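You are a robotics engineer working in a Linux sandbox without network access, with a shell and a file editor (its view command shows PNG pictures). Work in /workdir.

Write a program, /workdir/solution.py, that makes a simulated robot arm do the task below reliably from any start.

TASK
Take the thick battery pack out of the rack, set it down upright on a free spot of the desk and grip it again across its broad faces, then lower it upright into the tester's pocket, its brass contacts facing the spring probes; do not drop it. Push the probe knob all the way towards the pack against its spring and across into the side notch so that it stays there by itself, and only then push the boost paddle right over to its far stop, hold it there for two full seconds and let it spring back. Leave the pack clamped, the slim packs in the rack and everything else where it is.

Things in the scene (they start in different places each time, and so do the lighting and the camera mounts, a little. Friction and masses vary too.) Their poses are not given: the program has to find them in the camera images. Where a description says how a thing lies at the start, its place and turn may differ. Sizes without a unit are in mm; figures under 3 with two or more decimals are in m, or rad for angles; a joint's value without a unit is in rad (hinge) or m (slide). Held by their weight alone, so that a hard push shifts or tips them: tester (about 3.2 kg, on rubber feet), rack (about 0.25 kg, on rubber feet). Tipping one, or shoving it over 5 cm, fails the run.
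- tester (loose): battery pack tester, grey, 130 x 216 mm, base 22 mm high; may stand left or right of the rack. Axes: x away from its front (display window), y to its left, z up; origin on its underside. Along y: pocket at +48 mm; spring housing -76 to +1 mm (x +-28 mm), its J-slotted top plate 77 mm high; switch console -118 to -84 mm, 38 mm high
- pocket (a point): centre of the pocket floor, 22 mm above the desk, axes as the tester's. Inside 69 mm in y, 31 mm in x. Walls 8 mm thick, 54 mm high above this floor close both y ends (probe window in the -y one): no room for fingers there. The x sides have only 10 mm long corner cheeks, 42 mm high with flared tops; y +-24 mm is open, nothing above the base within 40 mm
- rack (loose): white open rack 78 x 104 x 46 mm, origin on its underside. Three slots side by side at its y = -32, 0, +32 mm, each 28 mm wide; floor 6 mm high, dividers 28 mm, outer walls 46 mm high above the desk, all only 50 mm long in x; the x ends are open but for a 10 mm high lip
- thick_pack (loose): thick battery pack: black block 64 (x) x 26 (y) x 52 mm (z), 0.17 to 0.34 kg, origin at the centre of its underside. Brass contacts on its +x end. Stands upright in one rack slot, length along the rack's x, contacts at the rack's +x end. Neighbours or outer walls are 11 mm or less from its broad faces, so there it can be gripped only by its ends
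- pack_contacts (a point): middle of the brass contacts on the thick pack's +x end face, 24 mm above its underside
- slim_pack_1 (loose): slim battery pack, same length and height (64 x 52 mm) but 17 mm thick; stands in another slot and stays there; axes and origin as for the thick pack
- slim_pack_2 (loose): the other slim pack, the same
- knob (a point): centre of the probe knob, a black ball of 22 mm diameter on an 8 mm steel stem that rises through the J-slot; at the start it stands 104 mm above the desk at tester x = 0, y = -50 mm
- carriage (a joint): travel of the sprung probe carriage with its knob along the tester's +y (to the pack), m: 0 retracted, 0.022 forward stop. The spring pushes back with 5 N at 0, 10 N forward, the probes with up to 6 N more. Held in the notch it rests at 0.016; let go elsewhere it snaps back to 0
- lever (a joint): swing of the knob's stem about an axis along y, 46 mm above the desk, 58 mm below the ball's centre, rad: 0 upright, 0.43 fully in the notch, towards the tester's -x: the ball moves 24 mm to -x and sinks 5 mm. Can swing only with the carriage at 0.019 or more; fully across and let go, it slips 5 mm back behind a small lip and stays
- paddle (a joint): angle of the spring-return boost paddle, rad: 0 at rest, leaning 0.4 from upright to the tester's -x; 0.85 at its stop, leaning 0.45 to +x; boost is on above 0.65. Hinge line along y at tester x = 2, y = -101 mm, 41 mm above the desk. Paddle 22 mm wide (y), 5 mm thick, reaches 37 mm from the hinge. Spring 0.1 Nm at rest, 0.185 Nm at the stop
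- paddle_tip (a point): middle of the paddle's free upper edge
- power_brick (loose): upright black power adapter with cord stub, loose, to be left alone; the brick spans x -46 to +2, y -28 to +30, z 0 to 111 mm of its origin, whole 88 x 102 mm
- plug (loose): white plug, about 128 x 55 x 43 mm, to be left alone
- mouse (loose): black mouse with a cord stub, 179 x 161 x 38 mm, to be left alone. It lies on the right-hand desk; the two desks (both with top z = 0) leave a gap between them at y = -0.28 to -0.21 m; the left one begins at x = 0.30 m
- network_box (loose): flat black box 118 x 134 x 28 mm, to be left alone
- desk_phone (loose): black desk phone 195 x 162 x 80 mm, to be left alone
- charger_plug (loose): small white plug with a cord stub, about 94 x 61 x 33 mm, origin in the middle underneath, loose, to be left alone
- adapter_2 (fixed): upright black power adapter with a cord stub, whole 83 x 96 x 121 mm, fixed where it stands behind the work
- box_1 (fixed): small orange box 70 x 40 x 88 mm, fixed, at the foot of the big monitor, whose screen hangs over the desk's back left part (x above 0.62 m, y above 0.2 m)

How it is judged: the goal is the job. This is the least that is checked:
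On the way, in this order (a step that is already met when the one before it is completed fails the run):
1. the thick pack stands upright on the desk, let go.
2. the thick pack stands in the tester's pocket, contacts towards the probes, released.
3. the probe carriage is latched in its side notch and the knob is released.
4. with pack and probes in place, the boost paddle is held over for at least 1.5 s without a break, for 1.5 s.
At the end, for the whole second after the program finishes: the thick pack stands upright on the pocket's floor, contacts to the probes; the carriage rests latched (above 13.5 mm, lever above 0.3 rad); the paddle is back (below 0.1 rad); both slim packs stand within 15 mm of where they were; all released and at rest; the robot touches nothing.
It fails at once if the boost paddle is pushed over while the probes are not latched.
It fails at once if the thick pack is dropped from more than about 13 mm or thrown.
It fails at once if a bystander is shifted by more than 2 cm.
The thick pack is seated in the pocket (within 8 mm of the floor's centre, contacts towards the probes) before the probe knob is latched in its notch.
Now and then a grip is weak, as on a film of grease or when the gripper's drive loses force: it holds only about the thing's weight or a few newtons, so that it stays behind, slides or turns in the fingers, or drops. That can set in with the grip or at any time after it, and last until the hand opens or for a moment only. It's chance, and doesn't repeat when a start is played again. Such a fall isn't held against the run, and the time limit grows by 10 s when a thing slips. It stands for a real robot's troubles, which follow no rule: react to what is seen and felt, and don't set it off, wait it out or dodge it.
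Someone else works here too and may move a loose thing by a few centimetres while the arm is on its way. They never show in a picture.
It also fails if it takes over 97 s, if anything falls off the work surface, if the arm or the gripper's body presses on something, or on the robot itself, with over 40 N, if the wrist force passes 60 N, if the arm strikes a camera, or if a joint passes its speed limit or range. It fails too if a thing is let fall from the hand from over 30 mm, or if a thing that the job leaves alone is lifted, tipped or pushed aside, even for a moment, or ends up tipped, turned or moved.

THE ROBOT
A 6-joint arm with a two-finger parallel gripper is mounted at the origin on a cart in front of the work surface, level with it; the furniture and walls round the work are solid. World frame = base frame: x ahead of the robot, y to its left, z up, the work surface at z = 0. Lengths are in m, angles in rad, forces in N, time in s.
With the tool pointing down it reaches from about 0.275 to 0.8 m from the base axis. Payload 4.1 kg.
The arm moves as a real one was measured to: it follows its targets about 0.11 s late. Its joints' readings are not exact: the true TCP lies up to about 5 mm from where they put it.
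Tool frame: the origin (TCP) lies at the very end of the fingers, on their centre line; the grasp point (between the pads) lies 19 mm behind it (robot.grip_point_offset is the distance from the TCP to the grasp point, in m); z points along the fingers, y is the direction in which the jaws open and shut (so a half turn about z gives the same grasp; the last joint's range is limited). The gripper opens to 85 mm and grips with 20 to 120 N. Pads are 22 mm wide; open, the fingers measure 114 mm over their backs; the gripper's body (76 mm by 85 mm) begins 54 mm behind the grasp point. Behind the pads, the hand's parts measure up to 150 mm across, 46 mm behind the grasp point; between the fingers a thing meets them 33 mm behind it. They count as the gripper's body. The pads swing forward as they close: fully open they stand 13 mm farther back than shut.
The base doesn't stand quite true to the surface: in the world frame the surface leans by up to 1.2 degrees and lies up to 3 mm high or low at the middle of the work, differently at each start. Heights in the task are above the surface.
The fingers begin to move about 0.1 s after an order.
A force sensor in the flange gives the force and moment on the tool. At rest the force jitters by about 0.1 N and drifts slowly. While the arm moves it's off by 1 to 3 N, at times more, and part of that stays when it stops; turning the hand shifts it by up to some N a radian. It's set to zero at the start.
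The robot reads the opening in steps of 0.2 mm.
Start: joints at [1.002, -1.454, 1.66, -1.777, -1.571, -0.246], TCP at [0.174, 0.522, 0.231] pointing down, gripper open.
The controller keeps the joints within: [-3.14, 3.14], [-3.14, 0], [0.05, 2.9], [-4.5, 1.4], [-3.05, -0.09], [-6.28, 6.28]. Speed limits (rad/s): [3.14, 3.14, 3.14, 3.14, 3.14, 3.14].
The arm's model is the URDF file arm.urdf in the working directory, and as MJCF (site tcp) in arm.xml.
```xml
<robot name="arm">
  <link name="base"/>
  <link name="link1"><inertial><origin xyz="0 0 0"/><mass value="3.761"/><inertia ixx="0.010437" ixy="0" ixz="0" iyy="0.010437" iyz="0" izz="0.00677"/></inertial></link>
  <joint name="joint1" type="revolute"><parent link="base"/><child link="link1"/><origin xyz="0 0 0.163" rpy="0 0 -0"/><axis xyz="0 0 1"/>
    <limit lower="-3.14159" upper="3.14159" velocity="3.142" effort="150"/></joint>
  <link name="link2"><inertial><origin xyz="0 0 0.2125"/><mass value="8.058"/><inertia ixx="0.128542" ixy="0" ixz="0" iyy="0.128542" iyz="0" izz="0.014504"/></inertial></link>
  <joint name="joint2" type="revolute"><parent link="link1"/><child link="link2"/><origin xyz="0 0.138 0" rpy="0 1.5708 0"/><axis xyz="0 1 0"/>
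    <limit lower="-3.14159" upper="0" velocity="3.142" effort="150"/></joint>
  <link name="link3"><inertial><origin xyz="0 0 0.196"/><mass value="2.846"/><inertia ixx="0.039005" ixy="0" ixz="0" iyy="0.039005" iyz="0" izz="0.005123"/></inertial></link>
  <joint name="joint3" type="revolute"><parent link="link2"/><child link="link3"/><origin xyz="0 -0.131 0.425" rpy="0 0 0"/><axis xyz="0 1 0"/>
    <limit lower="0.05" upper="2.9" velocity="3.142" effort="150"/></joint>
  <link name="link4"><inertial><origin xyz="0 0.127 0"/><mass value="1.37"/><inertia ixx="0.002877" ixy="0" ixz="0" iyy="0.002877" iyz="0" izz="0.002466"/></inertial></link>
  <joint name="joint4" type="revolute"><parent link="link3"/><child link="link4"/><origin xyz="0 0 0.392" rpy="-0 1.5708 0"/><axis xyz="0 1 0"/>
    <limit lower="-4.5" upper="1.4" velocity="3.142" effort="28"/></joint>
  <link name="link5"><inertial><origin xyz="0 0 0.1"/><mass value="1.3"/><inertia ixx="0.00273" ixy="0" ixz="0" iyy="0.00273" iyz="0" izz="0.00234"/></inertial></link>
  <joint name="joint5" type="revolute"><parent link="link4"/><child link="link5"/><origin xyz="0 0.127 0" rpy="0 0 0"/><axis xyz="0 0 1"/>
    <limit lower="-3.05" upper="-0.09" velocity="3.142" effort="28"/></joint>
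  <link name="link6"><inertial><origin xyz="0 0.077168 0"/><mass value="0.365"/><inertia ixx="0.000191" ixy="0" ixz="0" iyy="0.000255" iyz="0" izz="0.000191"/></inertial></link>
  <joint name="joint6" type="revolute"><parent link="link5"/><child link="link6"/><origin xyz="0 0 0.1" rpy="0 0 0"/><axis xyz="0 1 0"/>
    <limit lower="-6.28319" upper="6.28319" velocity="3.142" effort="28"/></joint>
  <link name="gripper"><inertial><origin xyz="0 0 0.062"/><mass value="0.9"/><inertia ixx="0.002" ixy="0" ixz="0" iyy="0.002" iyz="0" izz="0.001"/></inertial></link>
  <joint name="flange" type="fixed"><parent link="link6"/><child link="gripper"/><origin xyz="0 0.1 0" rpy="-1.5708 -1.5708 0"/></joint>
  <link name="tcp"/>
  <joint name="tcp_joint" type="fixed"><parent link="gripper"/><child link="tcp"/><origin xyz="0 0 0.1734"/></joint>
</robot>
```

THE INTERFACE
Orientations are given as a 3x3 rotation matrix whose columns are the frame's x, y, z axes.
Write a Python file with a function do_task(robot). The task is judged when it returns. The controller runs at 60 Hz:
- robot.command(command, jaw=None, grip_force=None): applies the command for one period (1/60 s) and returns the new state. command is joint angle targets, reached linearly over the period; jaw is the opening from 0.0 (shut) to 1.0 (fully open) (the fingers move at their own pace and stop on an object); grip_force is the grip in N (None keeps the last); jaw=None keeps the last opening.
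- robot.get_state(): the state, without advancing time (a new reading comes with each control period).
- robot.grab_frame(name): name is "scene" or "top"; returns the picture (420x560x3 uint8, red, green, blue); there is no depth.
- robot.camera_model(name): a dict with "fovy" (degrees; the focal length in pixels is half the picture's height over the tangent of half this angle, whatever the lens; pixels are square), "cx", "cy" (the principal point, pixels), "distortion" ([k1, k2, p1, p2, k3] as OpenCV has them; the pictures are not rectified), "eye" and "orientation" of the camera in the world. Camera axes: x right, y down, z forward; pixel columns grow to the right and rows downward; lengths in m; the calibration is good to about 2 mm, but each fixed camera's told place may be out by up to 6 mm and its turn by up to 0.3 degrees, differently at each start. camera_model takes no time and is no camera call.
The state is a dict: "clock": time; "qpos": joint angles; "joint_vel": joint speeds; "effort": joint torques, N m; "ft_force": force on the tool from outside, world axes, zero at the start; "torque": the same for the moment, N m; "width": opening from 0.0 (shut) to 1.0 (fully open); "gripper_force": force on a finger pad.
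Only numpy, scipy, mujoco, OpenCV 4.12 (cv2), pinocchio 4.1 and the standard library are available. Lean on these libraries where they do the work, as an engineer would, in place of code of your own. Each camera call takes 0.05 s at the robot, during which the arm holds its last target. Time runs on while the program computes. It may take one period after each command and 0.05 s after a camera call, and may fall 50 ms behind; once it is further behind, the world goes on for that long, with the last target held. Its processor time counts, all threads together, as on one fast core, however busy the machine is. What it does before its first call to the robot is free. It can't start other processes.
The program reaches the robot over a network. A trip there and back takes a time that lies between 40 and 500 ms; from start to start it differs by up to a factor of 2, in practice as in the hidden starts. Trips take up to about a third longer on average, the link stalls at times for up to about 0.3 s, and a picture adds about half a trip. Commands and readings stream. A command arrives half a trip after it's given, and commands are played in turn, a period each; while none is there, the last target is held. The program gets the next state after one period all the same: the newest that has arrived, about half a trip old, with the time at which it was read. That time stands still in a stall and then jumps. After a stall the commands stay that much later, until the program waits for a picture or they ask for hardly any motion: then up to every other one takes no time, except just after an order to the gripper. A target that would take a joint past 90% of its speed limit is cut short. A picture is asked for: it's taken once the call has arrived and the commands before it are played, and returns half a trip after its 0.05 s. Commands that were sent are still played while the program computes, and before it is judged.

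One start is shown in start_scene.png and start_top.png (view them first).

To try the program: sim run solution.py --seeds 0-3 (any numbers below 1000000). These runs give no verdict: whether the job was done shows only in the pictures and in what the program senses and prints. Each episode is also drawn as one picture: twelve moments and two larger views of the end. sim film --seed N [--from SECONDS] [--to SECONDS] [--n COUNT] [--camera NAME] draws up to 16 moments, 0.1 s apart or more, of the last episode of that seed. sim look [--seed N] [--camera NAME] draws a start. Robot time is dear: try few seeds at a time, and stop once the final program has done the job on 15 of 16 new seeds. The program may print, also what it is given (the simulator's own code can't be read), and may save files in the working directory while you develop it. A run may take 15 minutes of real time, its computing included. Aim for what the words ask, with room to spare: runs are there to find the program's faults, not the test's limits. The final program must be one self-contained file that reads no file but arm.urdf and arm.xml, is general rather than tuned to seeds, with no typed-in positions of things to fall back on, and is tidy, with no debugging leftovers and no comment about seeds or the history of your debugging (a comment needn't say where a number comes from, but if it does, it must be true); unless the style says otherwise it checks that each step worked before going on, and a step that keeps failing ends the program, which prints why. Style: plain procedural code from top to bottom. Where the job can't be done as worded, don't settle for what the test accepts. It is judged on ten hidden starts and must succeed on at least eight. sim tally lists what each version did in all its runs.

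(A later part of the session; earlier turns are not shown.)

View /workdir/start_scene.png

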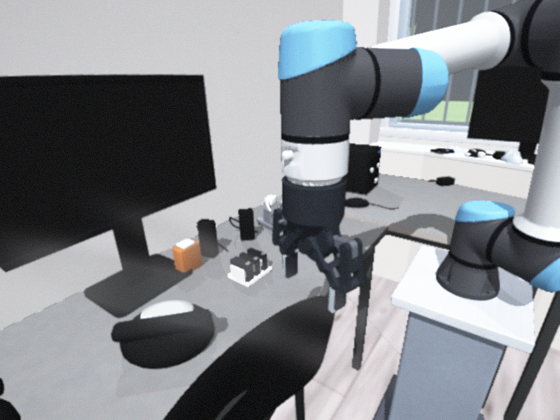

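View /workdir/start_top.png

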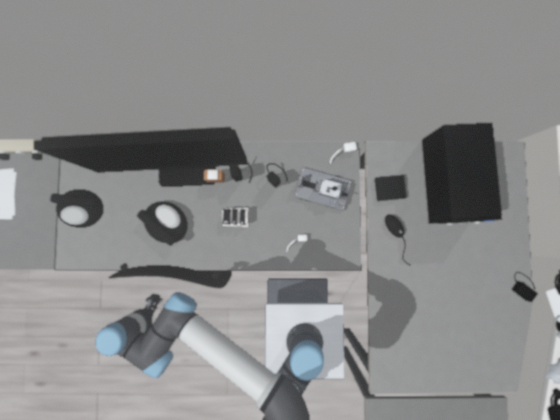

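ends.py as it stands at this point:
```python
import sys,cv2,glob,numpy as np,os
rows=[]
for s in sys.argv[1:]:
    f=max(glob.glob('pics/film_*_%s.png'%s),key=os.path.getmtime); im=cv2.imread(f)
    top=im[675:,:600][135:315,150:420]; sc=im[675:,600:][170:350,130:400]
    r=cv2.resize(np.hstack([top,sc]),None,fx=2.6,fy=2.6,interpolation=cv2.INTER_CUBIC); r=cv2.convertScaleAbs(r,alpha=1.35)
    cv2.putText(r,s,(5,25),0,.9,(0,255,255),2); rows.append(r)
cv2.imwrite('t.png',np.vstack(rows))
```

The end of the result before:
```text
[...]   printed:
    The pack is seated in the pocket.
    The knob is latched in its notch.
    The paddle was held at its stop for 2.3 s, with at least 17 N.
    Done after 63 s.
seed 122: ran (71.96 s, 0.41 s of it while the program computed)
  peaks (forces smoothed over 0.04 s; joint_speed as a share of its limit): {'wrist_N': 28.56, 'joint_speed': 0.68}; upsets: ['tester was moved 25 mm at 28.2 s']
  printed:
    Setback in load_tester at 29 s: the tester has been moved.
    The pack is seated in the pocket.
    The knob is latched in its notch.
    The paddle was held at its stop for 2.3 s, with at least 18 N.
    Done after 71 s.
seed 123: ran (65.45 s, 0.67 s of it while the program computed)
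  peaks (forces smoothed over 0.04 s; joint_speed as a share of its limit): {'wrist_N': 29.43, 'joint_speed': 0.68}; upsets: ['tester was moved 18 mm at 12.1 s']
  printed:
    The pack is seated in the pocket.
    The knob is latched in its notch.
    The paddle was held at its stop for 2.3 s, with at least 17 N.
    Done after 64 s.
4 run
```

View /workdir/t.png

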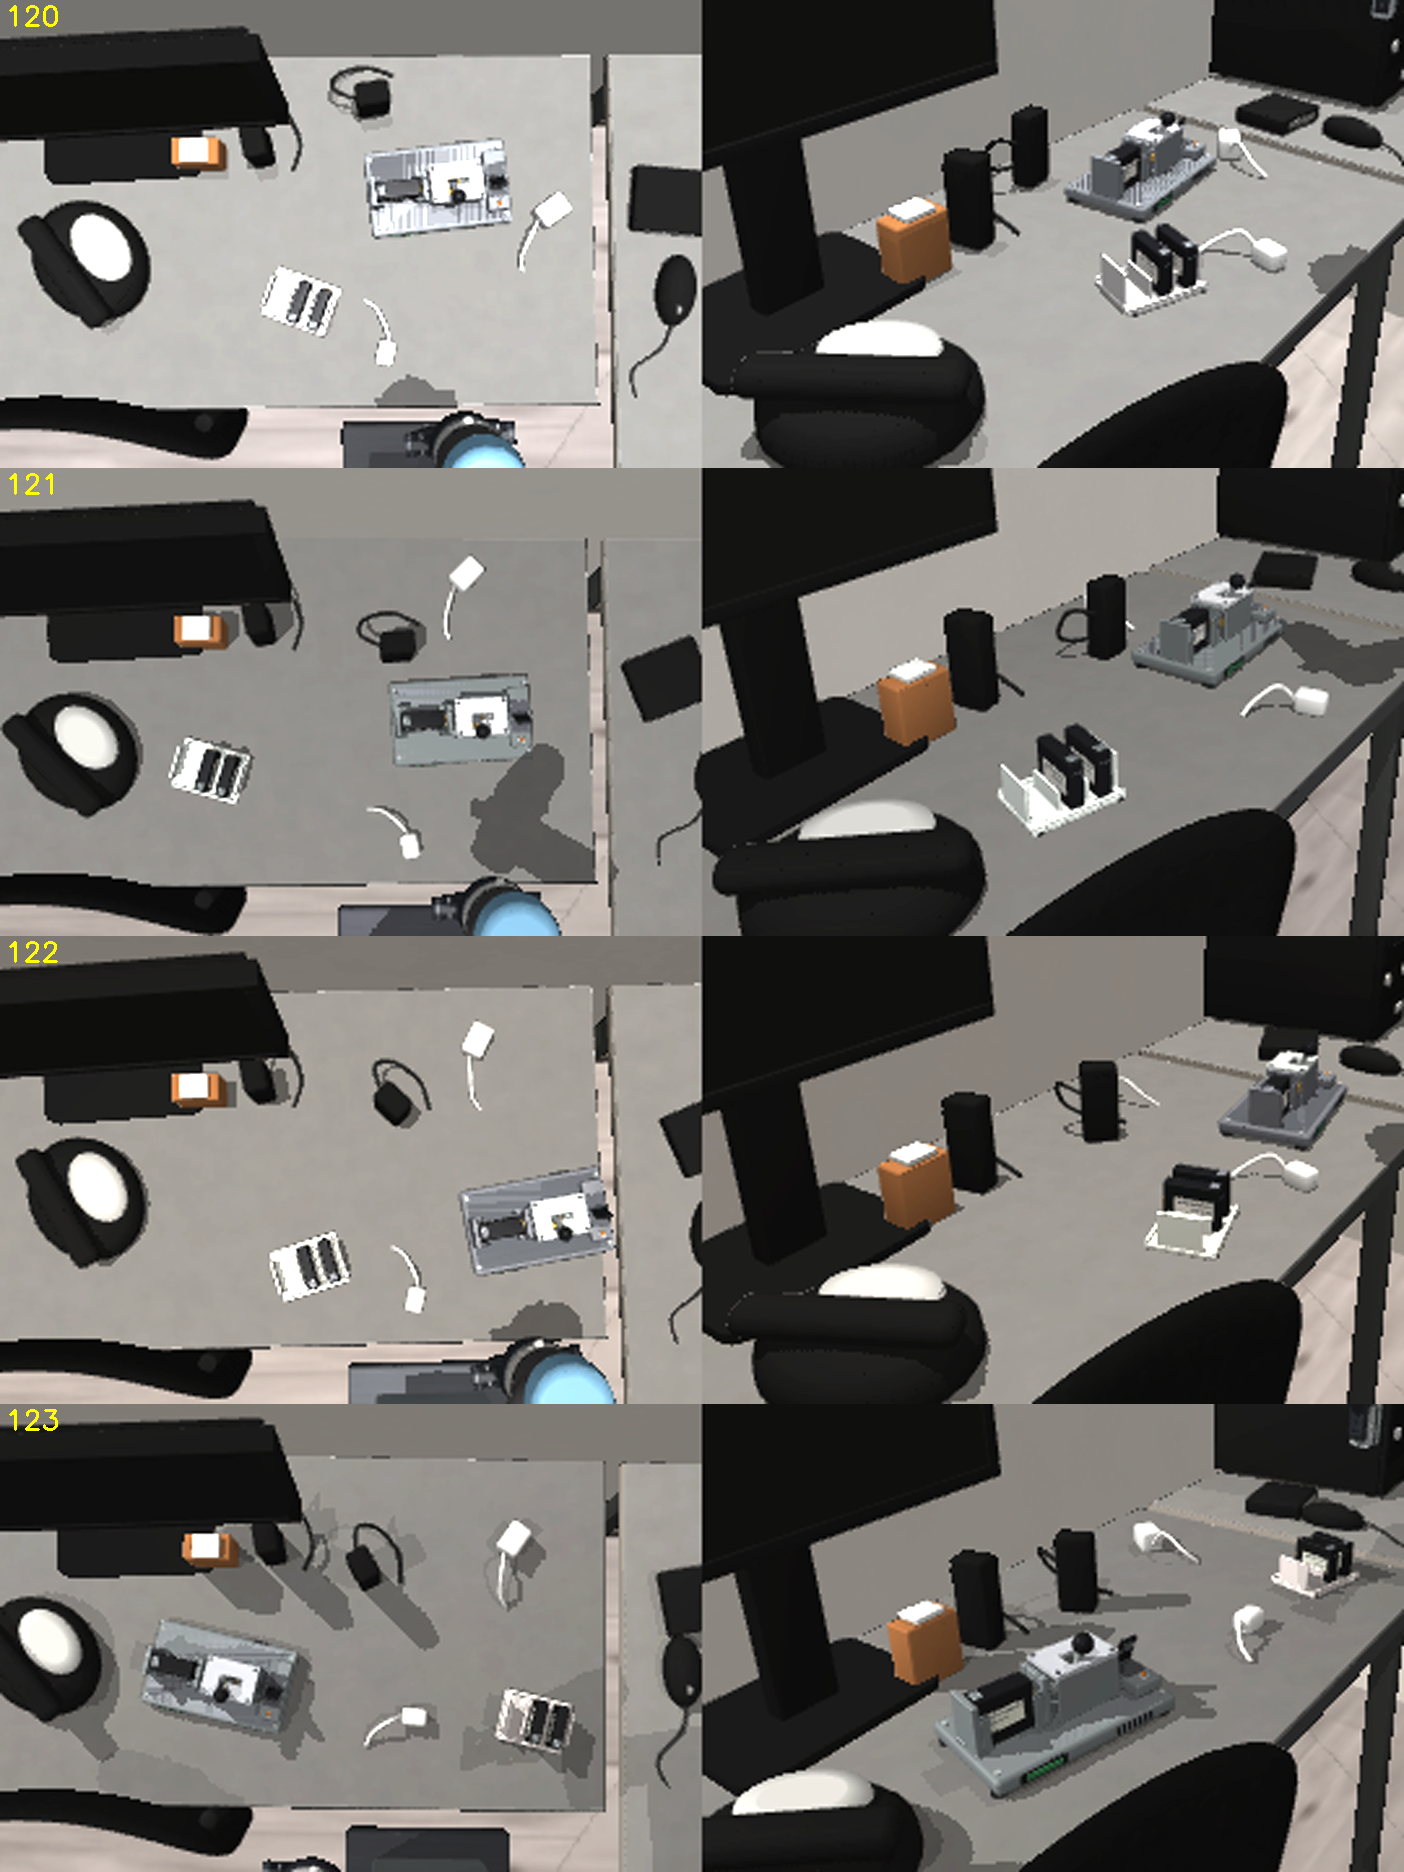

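```bash
cd /workdir && sim run solution.py --seeds 124-127 | tee -a final.txt | grep -v drawn; python ends.py 124 125 126 127
```

View /workdir/t.png

```text
seed 124: ran (64.78 s, 0.29 s of it while the program computed)
  peaks (forces smoothed over 0.04 s; joint_speed as a share of its limit): {'wrist_N': 28.36, 'joint_speed': 0.68}
  printed:
    The pack is seated in the pocket.
    The knob is latched in its notch.
    The paddle was held at its stop for 2.3 s, with at least 15 N.
    Done after 63 s.
seed 125: ran (63.95 s, 0.35 s of it while the program computed)
  peaks (forces smoothed over 0.04 s; joint_speed as a share of its limit): {'wrist_N': 28.07, 'joint_speed': 0.68}; upsets: ['tester was moved 32 mm at 13.0 s']
  printed:
    The pack is seated in the pocket.
    The knob is latched in its notch.
    The paddle was held at its stop for 2.3 s, with at least 17 N.
    Done after 63 s.
seed 126: ran (63.37 s, 0.38 s of it while the program computed)
  peaks (forces smoothed over 0.04 s; joint_speed as a share of its limit): {'wrist_N': 27.79, 'joint_speed': 0.68}; upsets: ['tester was moved 18 mm at 13.1 s']
  printed:
    The pack is seated in the pocket.
    The knob is latched in its notch.
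    The paddle was held at its stop for 2.3 s, with at least 17 N.
    Done after 62 s.
seed 127: ran (75.88 s, 0.62 s of it while the program computed)
  peaks (forces smoothed over 0.04 s; joint_speed as a share of its limit): {'wrist_N': 34.6, 'joint_speed': 0.68}
  printed:
    Setback in load_tester at 11 s: the grip went weak.
    The pack is seated in the pocket.
    The knob is latched in its notch.
    The paddle was held at its stop for 2.3 s, with at least 16 N.
    Done after 75 s.
4 run
```

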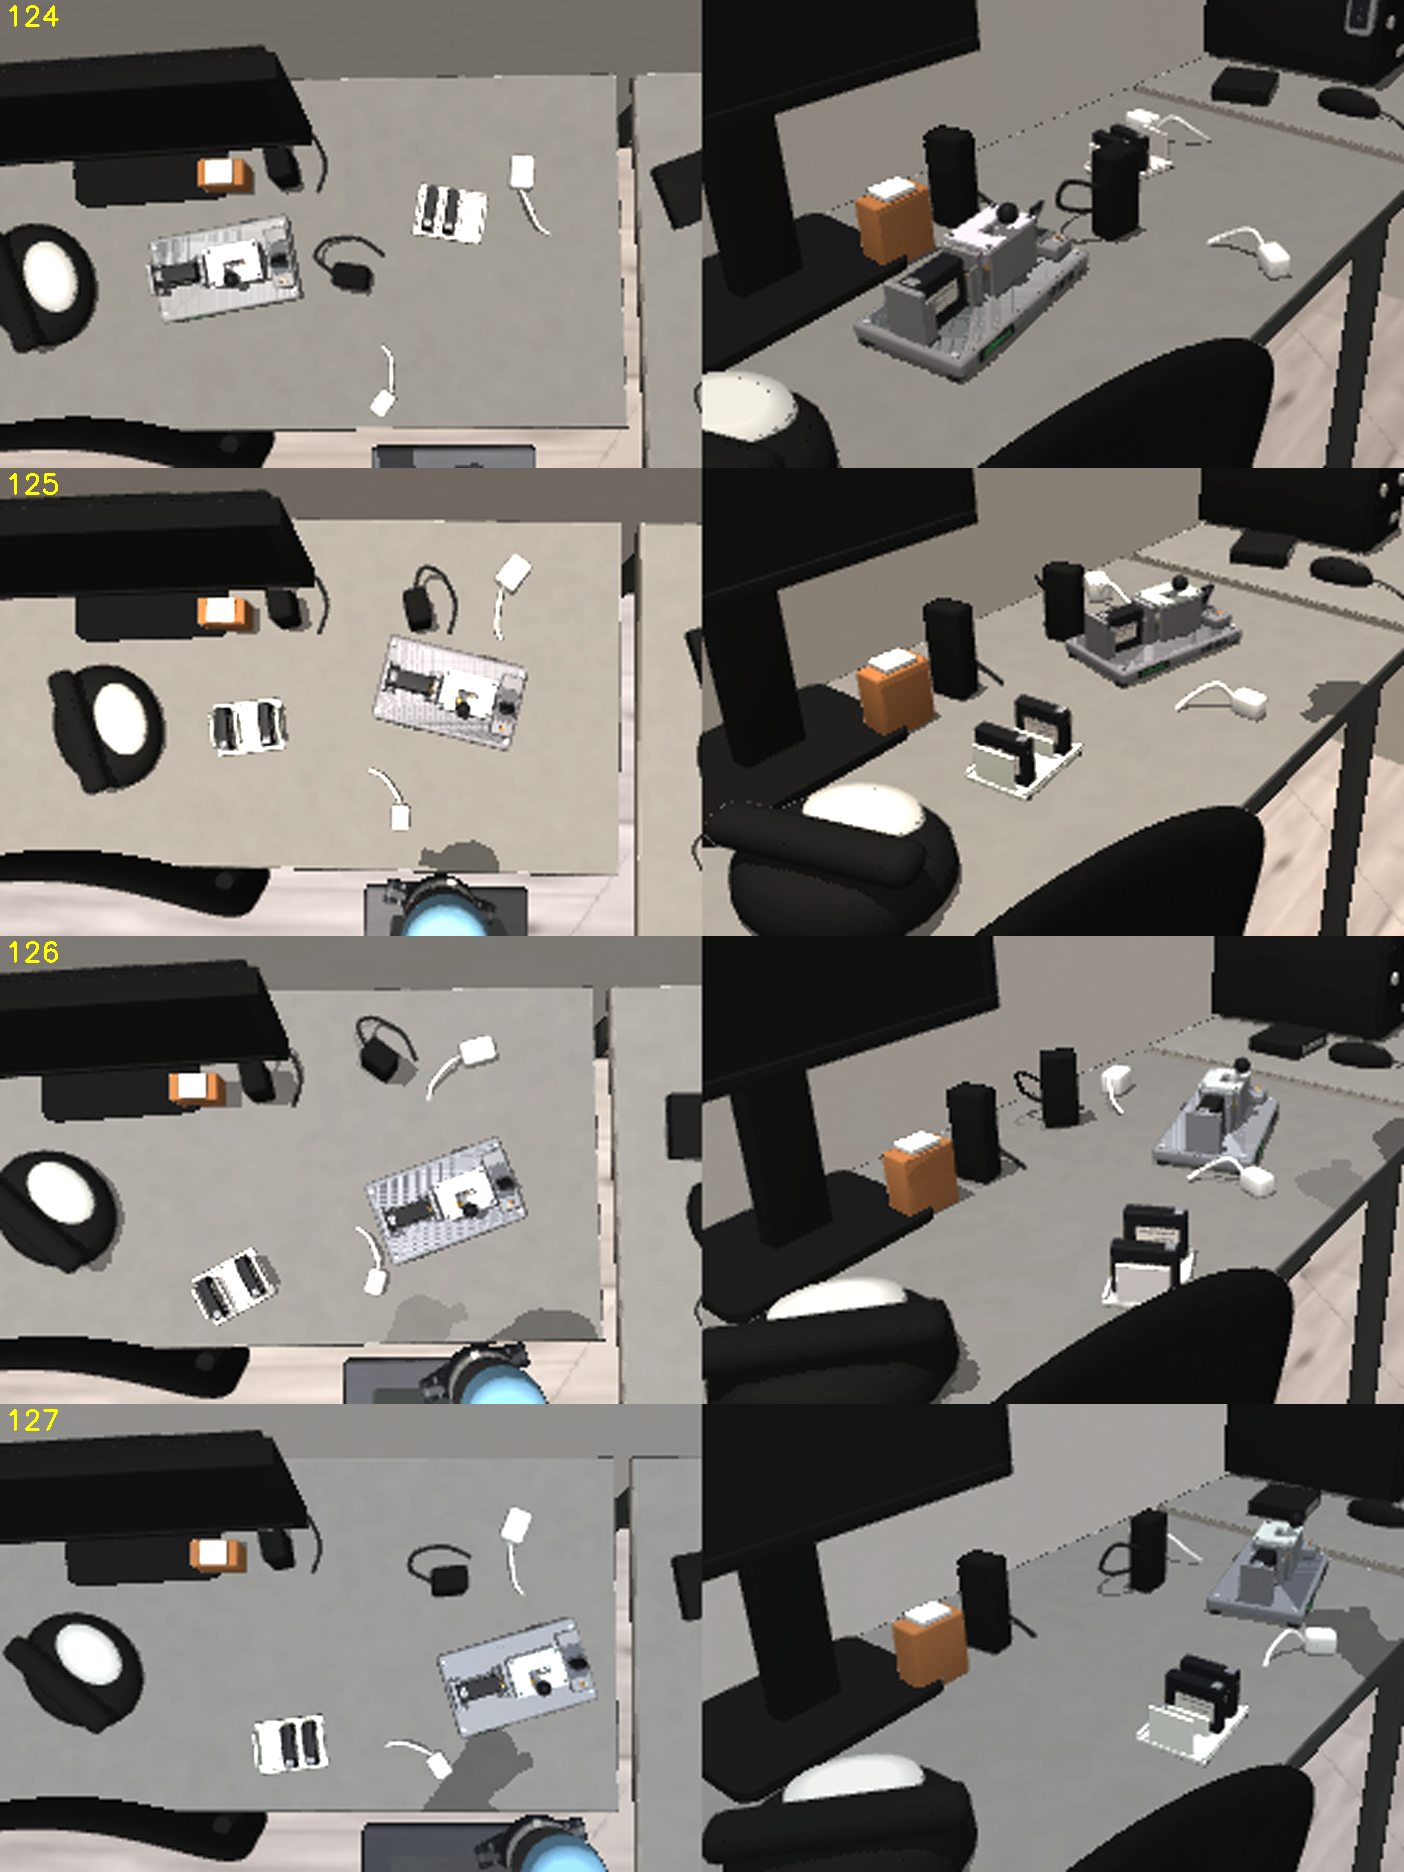

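```bash
cd /workdir && sim run solution.py --seeds 128-131 | tee -a final.txt | grep -v drawn; python ends.py 128 129 130 131
```

View /workdir/t.png

```text
seed 128: ran (66.26 s, 0.26 s of it while the program computed)
  peaks (forces smoothed over 0.04 s; joint_speed as a share of its limit): {'wrist_N': 28.87, 'joint_speed': 0.68}
  printed:
    The pack is seated in the pocket.
    The knob is latched in its notch.
    The paddle was held at its stop for 2.3 s, with at least 18 N.
    Done after 65 s.
seed 129: ran (66.78 s, 0.42 s of it while the program computed)
  peaks (forces smoothed over 0.04 s; joint_speed as a share of its limit): {'wrist_N': 29.62, 'joint_speed': 0.69}
  printed:
    The pack is seated in the pocket.
    The knob is latched in its notch.
    The paddle was held at its stop for 2.3 s, with at least 19 N.
    Done after 65 s.
seed 130: ran (66.86 s, 0.48 s of it while the program computed)
  peaks (forces smoothed over 0.04 s; joint_speed as a share of its limit): {'wrist_N': 28.89, 'joint_speed': 0.69}; upsets: ['tester was moved 34 mm at 3.1 s']
  printed:
    The pack is seated in the pocket.
    The knob is latched in its notch.
    The paddle was held at its stop for 2.3 s, with at least 18 N.
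    Done after 65 s.
seed 131: ran (62.95 s, 0.28 s of it while the program computed)
  peaks (forces smoothed over 0.04 s; joint_speed as a share of its limit): {'wrist_N': 29.16, 'joint_speed': 0.68}
  printed:
    The pack is seated in the pocket.
    The knob is latched in its notch.
    The paddle was held at its stop for 2.3 s, with at least 17 N.
    Done after 62 s.
4 run
```

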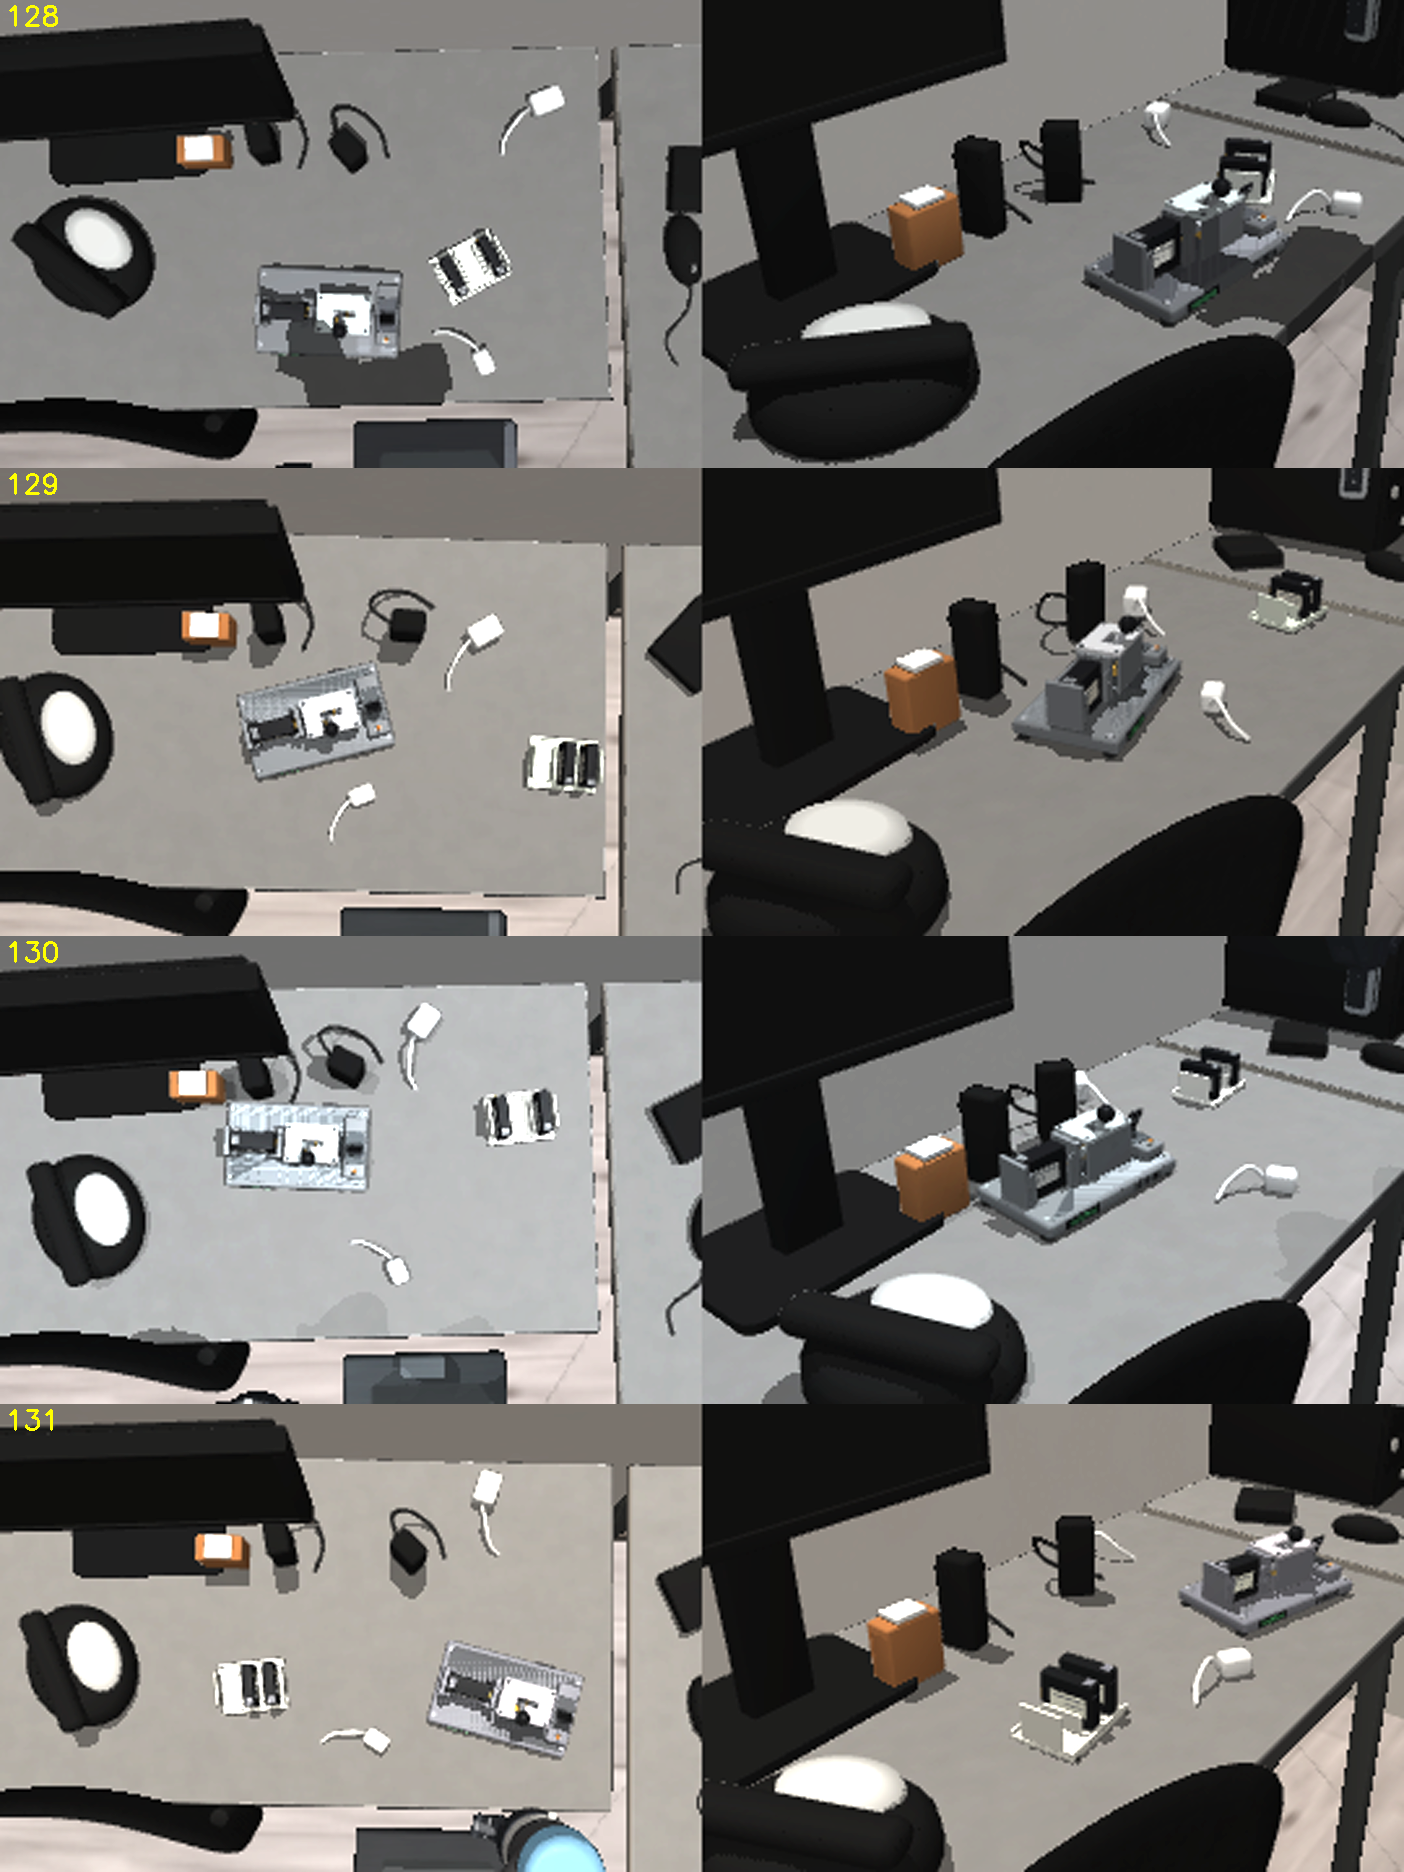

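```bash
cd /workdir && sim run solution.py --seeds 132-135 | tee -a final.txt | grep -v drawn; python ends.py 132 133 134 135; sim tally | tail -14
```

View /workdir/t.png

```text
seed 132: ran (68.94 s, 0.38 s of it while the program computed)
  peaks (forces smoothed over 0.04 s; joint_speed as a share of its limit): {'wrist_N': 27.98, 'joint_speed': 0.68}
  printed:
    The pack is seated in the pocket.
    The knob is latched in its notch.
    The paddle was held at its stop for 2.3 s, with at least 17 N.
    Done after 68 s.
seed 133: ran (65.87 s, 0.29 s of it while the program computed)
  peaks (forces smoothed over 0.04 s; joint_speed as a share of its limit): {'wrist_N': 27.3, 'joint_speed': 0.68}; upsets: ['tester was moved 21 mm at 10.9 s']
  printed:
    The pack is seated in the pocket.
    The knob is latched in its notch.
    The paddle was held at its stop for 2.3 s, with at least 17 N.
    Done after 64 s.
seed 134: ran (82.83 s, 0.89 s of it while the program computed)
  peaks (forces smoothed over 0.04 s; joint_speed as a share of its limit): {'wrist_N': 29.0, 'joint_speed': 0.68}; upsets: ['tester was moved 31 mm at 39.7 s']
  printed:
    Setback in load_tester at 28 s: the grip went weak.
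    Setback in load_tester at 41 s: the tester has been moved.
    The pack is seated in the pocket.
    The knob is latched in its notch.
    The paddle was held at its stop for 2.3 s, with at least 19 N.
    Done after 81 s.
seed 135: ran (65.43 s, 0.46 s of it while the program computed)
  peaks (forces smoothed over 0.04 s; joint_speed as a share of its limit): {'wrist_N': 26.49, 'joint_speed': 0.68}
  printed:
    The pack is seated in the pocket.
    The knob is latched in its notch.
    The paddle was held at its stop for 2.3 s, with at least 15 N.
    Done after 64 s.
4 run
versions 1-14: 50 runs
version 15, dev.py: 2 runs, on seeds 2,16; peak wrist force 32 N, highest fall 0 mm, largest shift of a thing to be left alone 0 mm
version 16, dev.py: 2 runs, on seeds 6-7; peak wrist force 30 N, highest fall 108 mm, largest shift of a thing to be left alone 0 mm
version 17, solution.py: 4 runs, on seeds 100-103; peak wrist force 30 N, highest fall 0 mm, largest shift of a thing to be left alone 0 mm
version 18, dev.py: 1 runs, on seeds 102; peak wrist force 35 N, highest fall 0 mm, largest shift of a thing to be left alone 0 mm
version 19, dev.py: 1 runs, on seeds 102; peak wrist force 28 N, highest fall 21 mm, largest shift of a thing to be left alone 0 mm
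version 20, solution.py: 8 runs, on seeds 104-111; peak wrist force 30 N, highest fall 0 mm, largest shift of a thing to be left alone 1 mm
version 21, dev.py: 1 runs, on seeds 108; peak wrist force 22 N, highest fall 0 mm, largest shift of a thing to be left alone 0 mm
version 22, dev.py: 1 runs, on seeds 108; peak wrist force 2 N, highest fall 0 mm, largest shift of a thing to be left alone 0 mm
version 23, solution.py: 8 runs, on seeds 112-119; peak wrist force 51 N, highest fall 0 mm, largest shift of a thing to be left alone 4 mm
version 24, dev.py: 1 runs, on seeds 116; peak wrist force 52 N, highest fall 0 mm, largest shift of a thing to be left alone 1 mm
version 25, dev.py: 3 runs, on seeds 116,1050,1193; peak wrist force 23 N, highest fall 0 mm, largest shift of a thing to be left alone 1 mm
version 26, solution.py as it stands: 16 runs, on seeds 120-135; peak wrist force 35 N, highest fall 0 mm, largest shift of a thing to be left alone 2 mm
```

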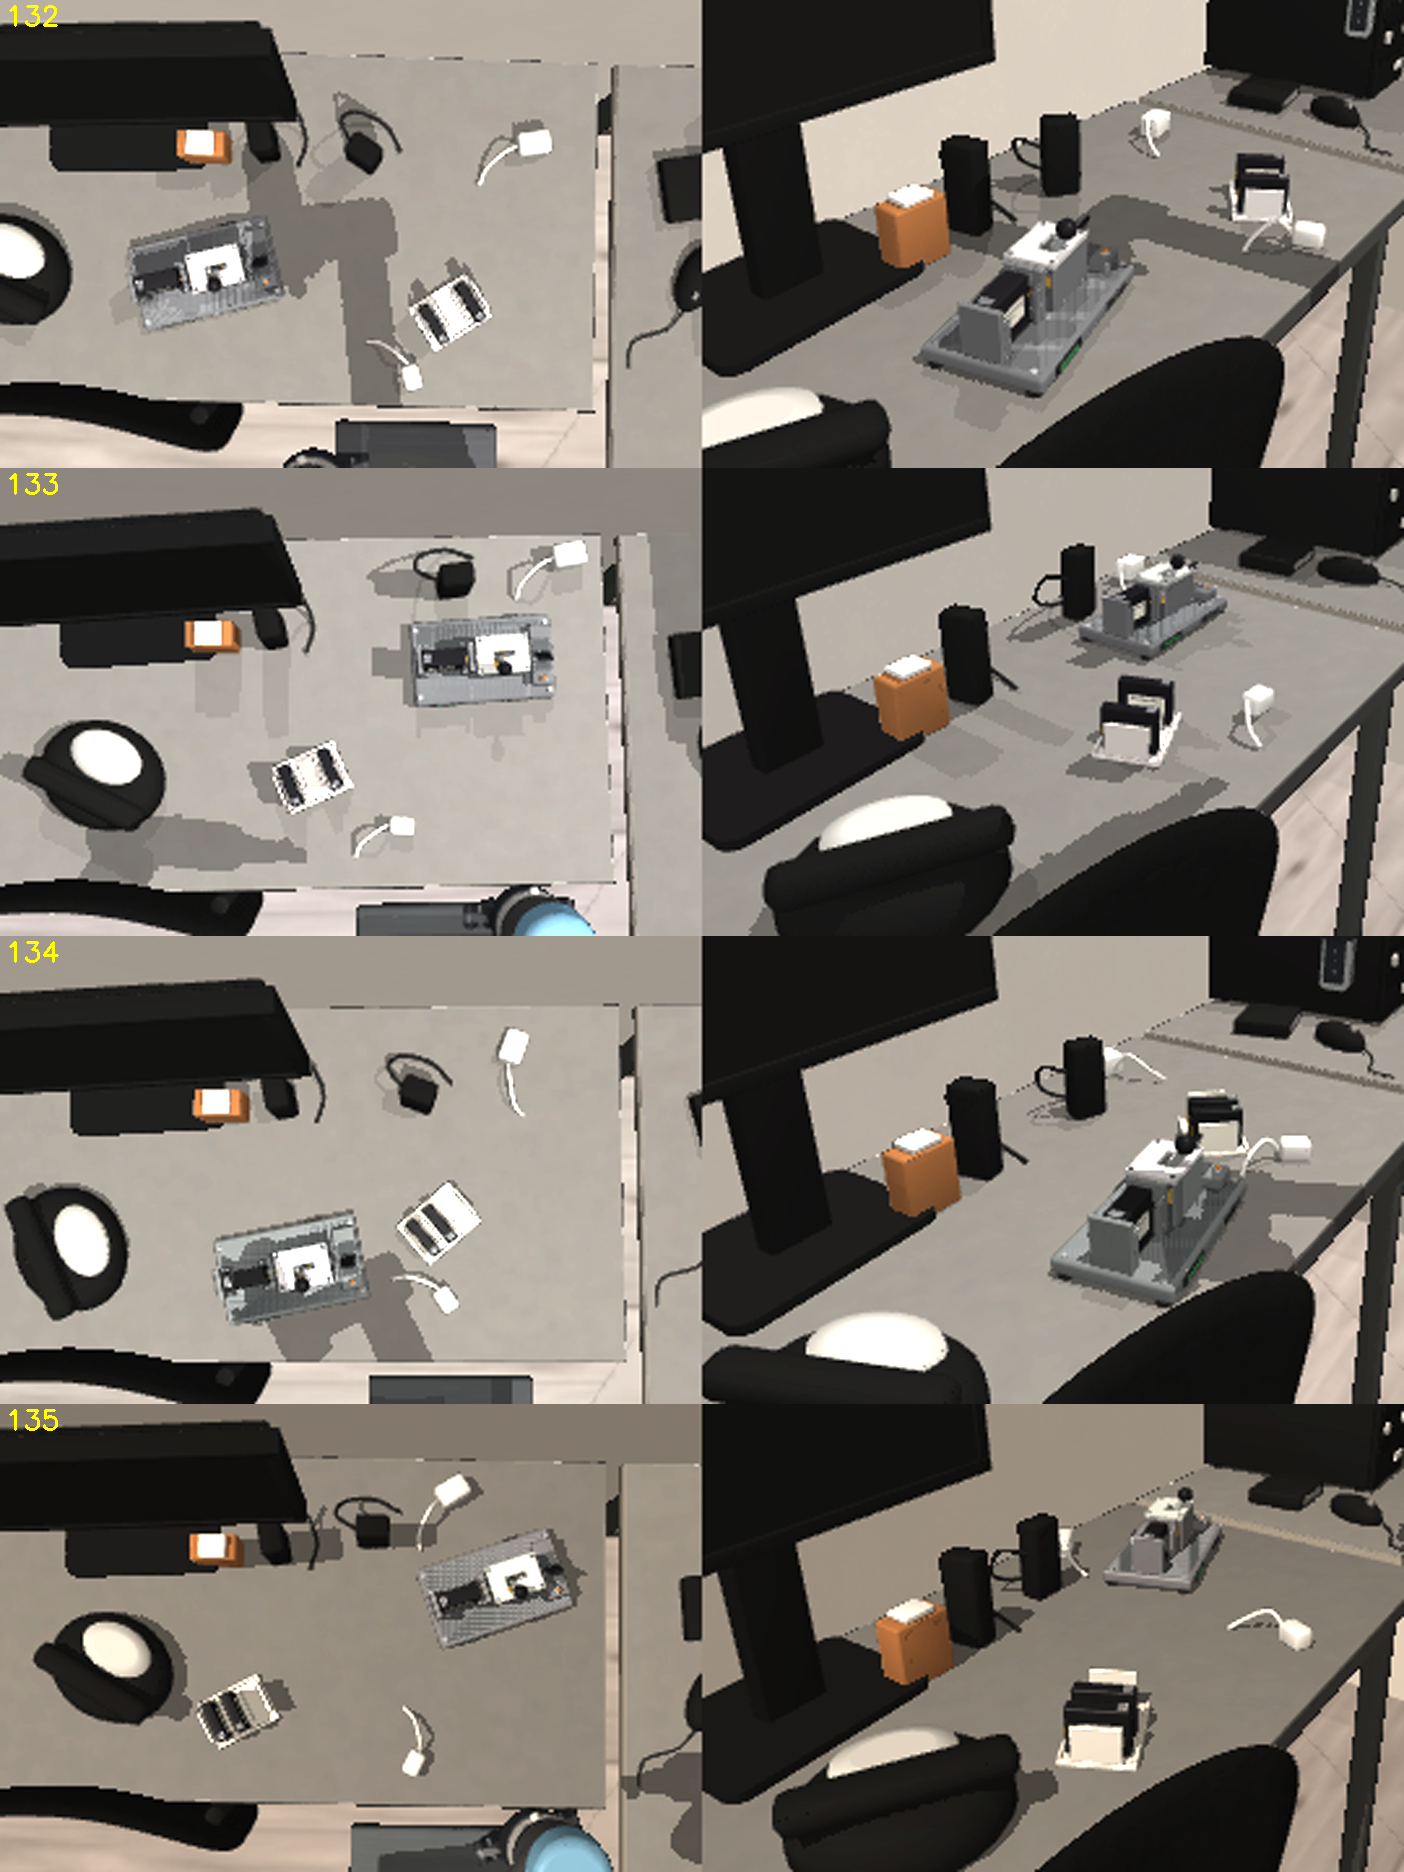

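```bash
cd /workdir && cmp solution.py v6.py && echo same; grep -n -i -e seed -e debug -e "open(" -e pickle solution.py; grep -n " print(" solution.py; python - <<'EOF'
import ast,re
s=open('solution.py').read(); t=ast.parse(s)
names=[n.name for n in t.body if isinstance(n,(ast.FunctionDef,ast.ClassDef))]+[x.id for n in t.body if isinstance(n,ast.Assign) for tg in n.targets for x in ast.walk(tg) if isinstance(x,ast.Name)]
print('unused:',[n for n in names if len(re.findall(r'\b%s\b'%n,s))<2], len(s.splitlines()))
EOF
```

```text
same
1042:    print("The pack is seated in the pocket.")
1122:        print("The knob is latched in its notch.")
1150:    print(f"The paddle was held at its stop for {HOLD_TIME} s, with at least {min(forces):.0f} N.")
1182:            print(f"Setback in {step.__name__} at {arm.states[-1]['clock']:.0f} s: {setback}.")
1183:    print(f"Giving up: {step.__name__} failed {tries} times.")
1205:    print(f"Done after {arm.states[-1]['clock']:.0f} s.")
unused: ['do_task'] 1205
```

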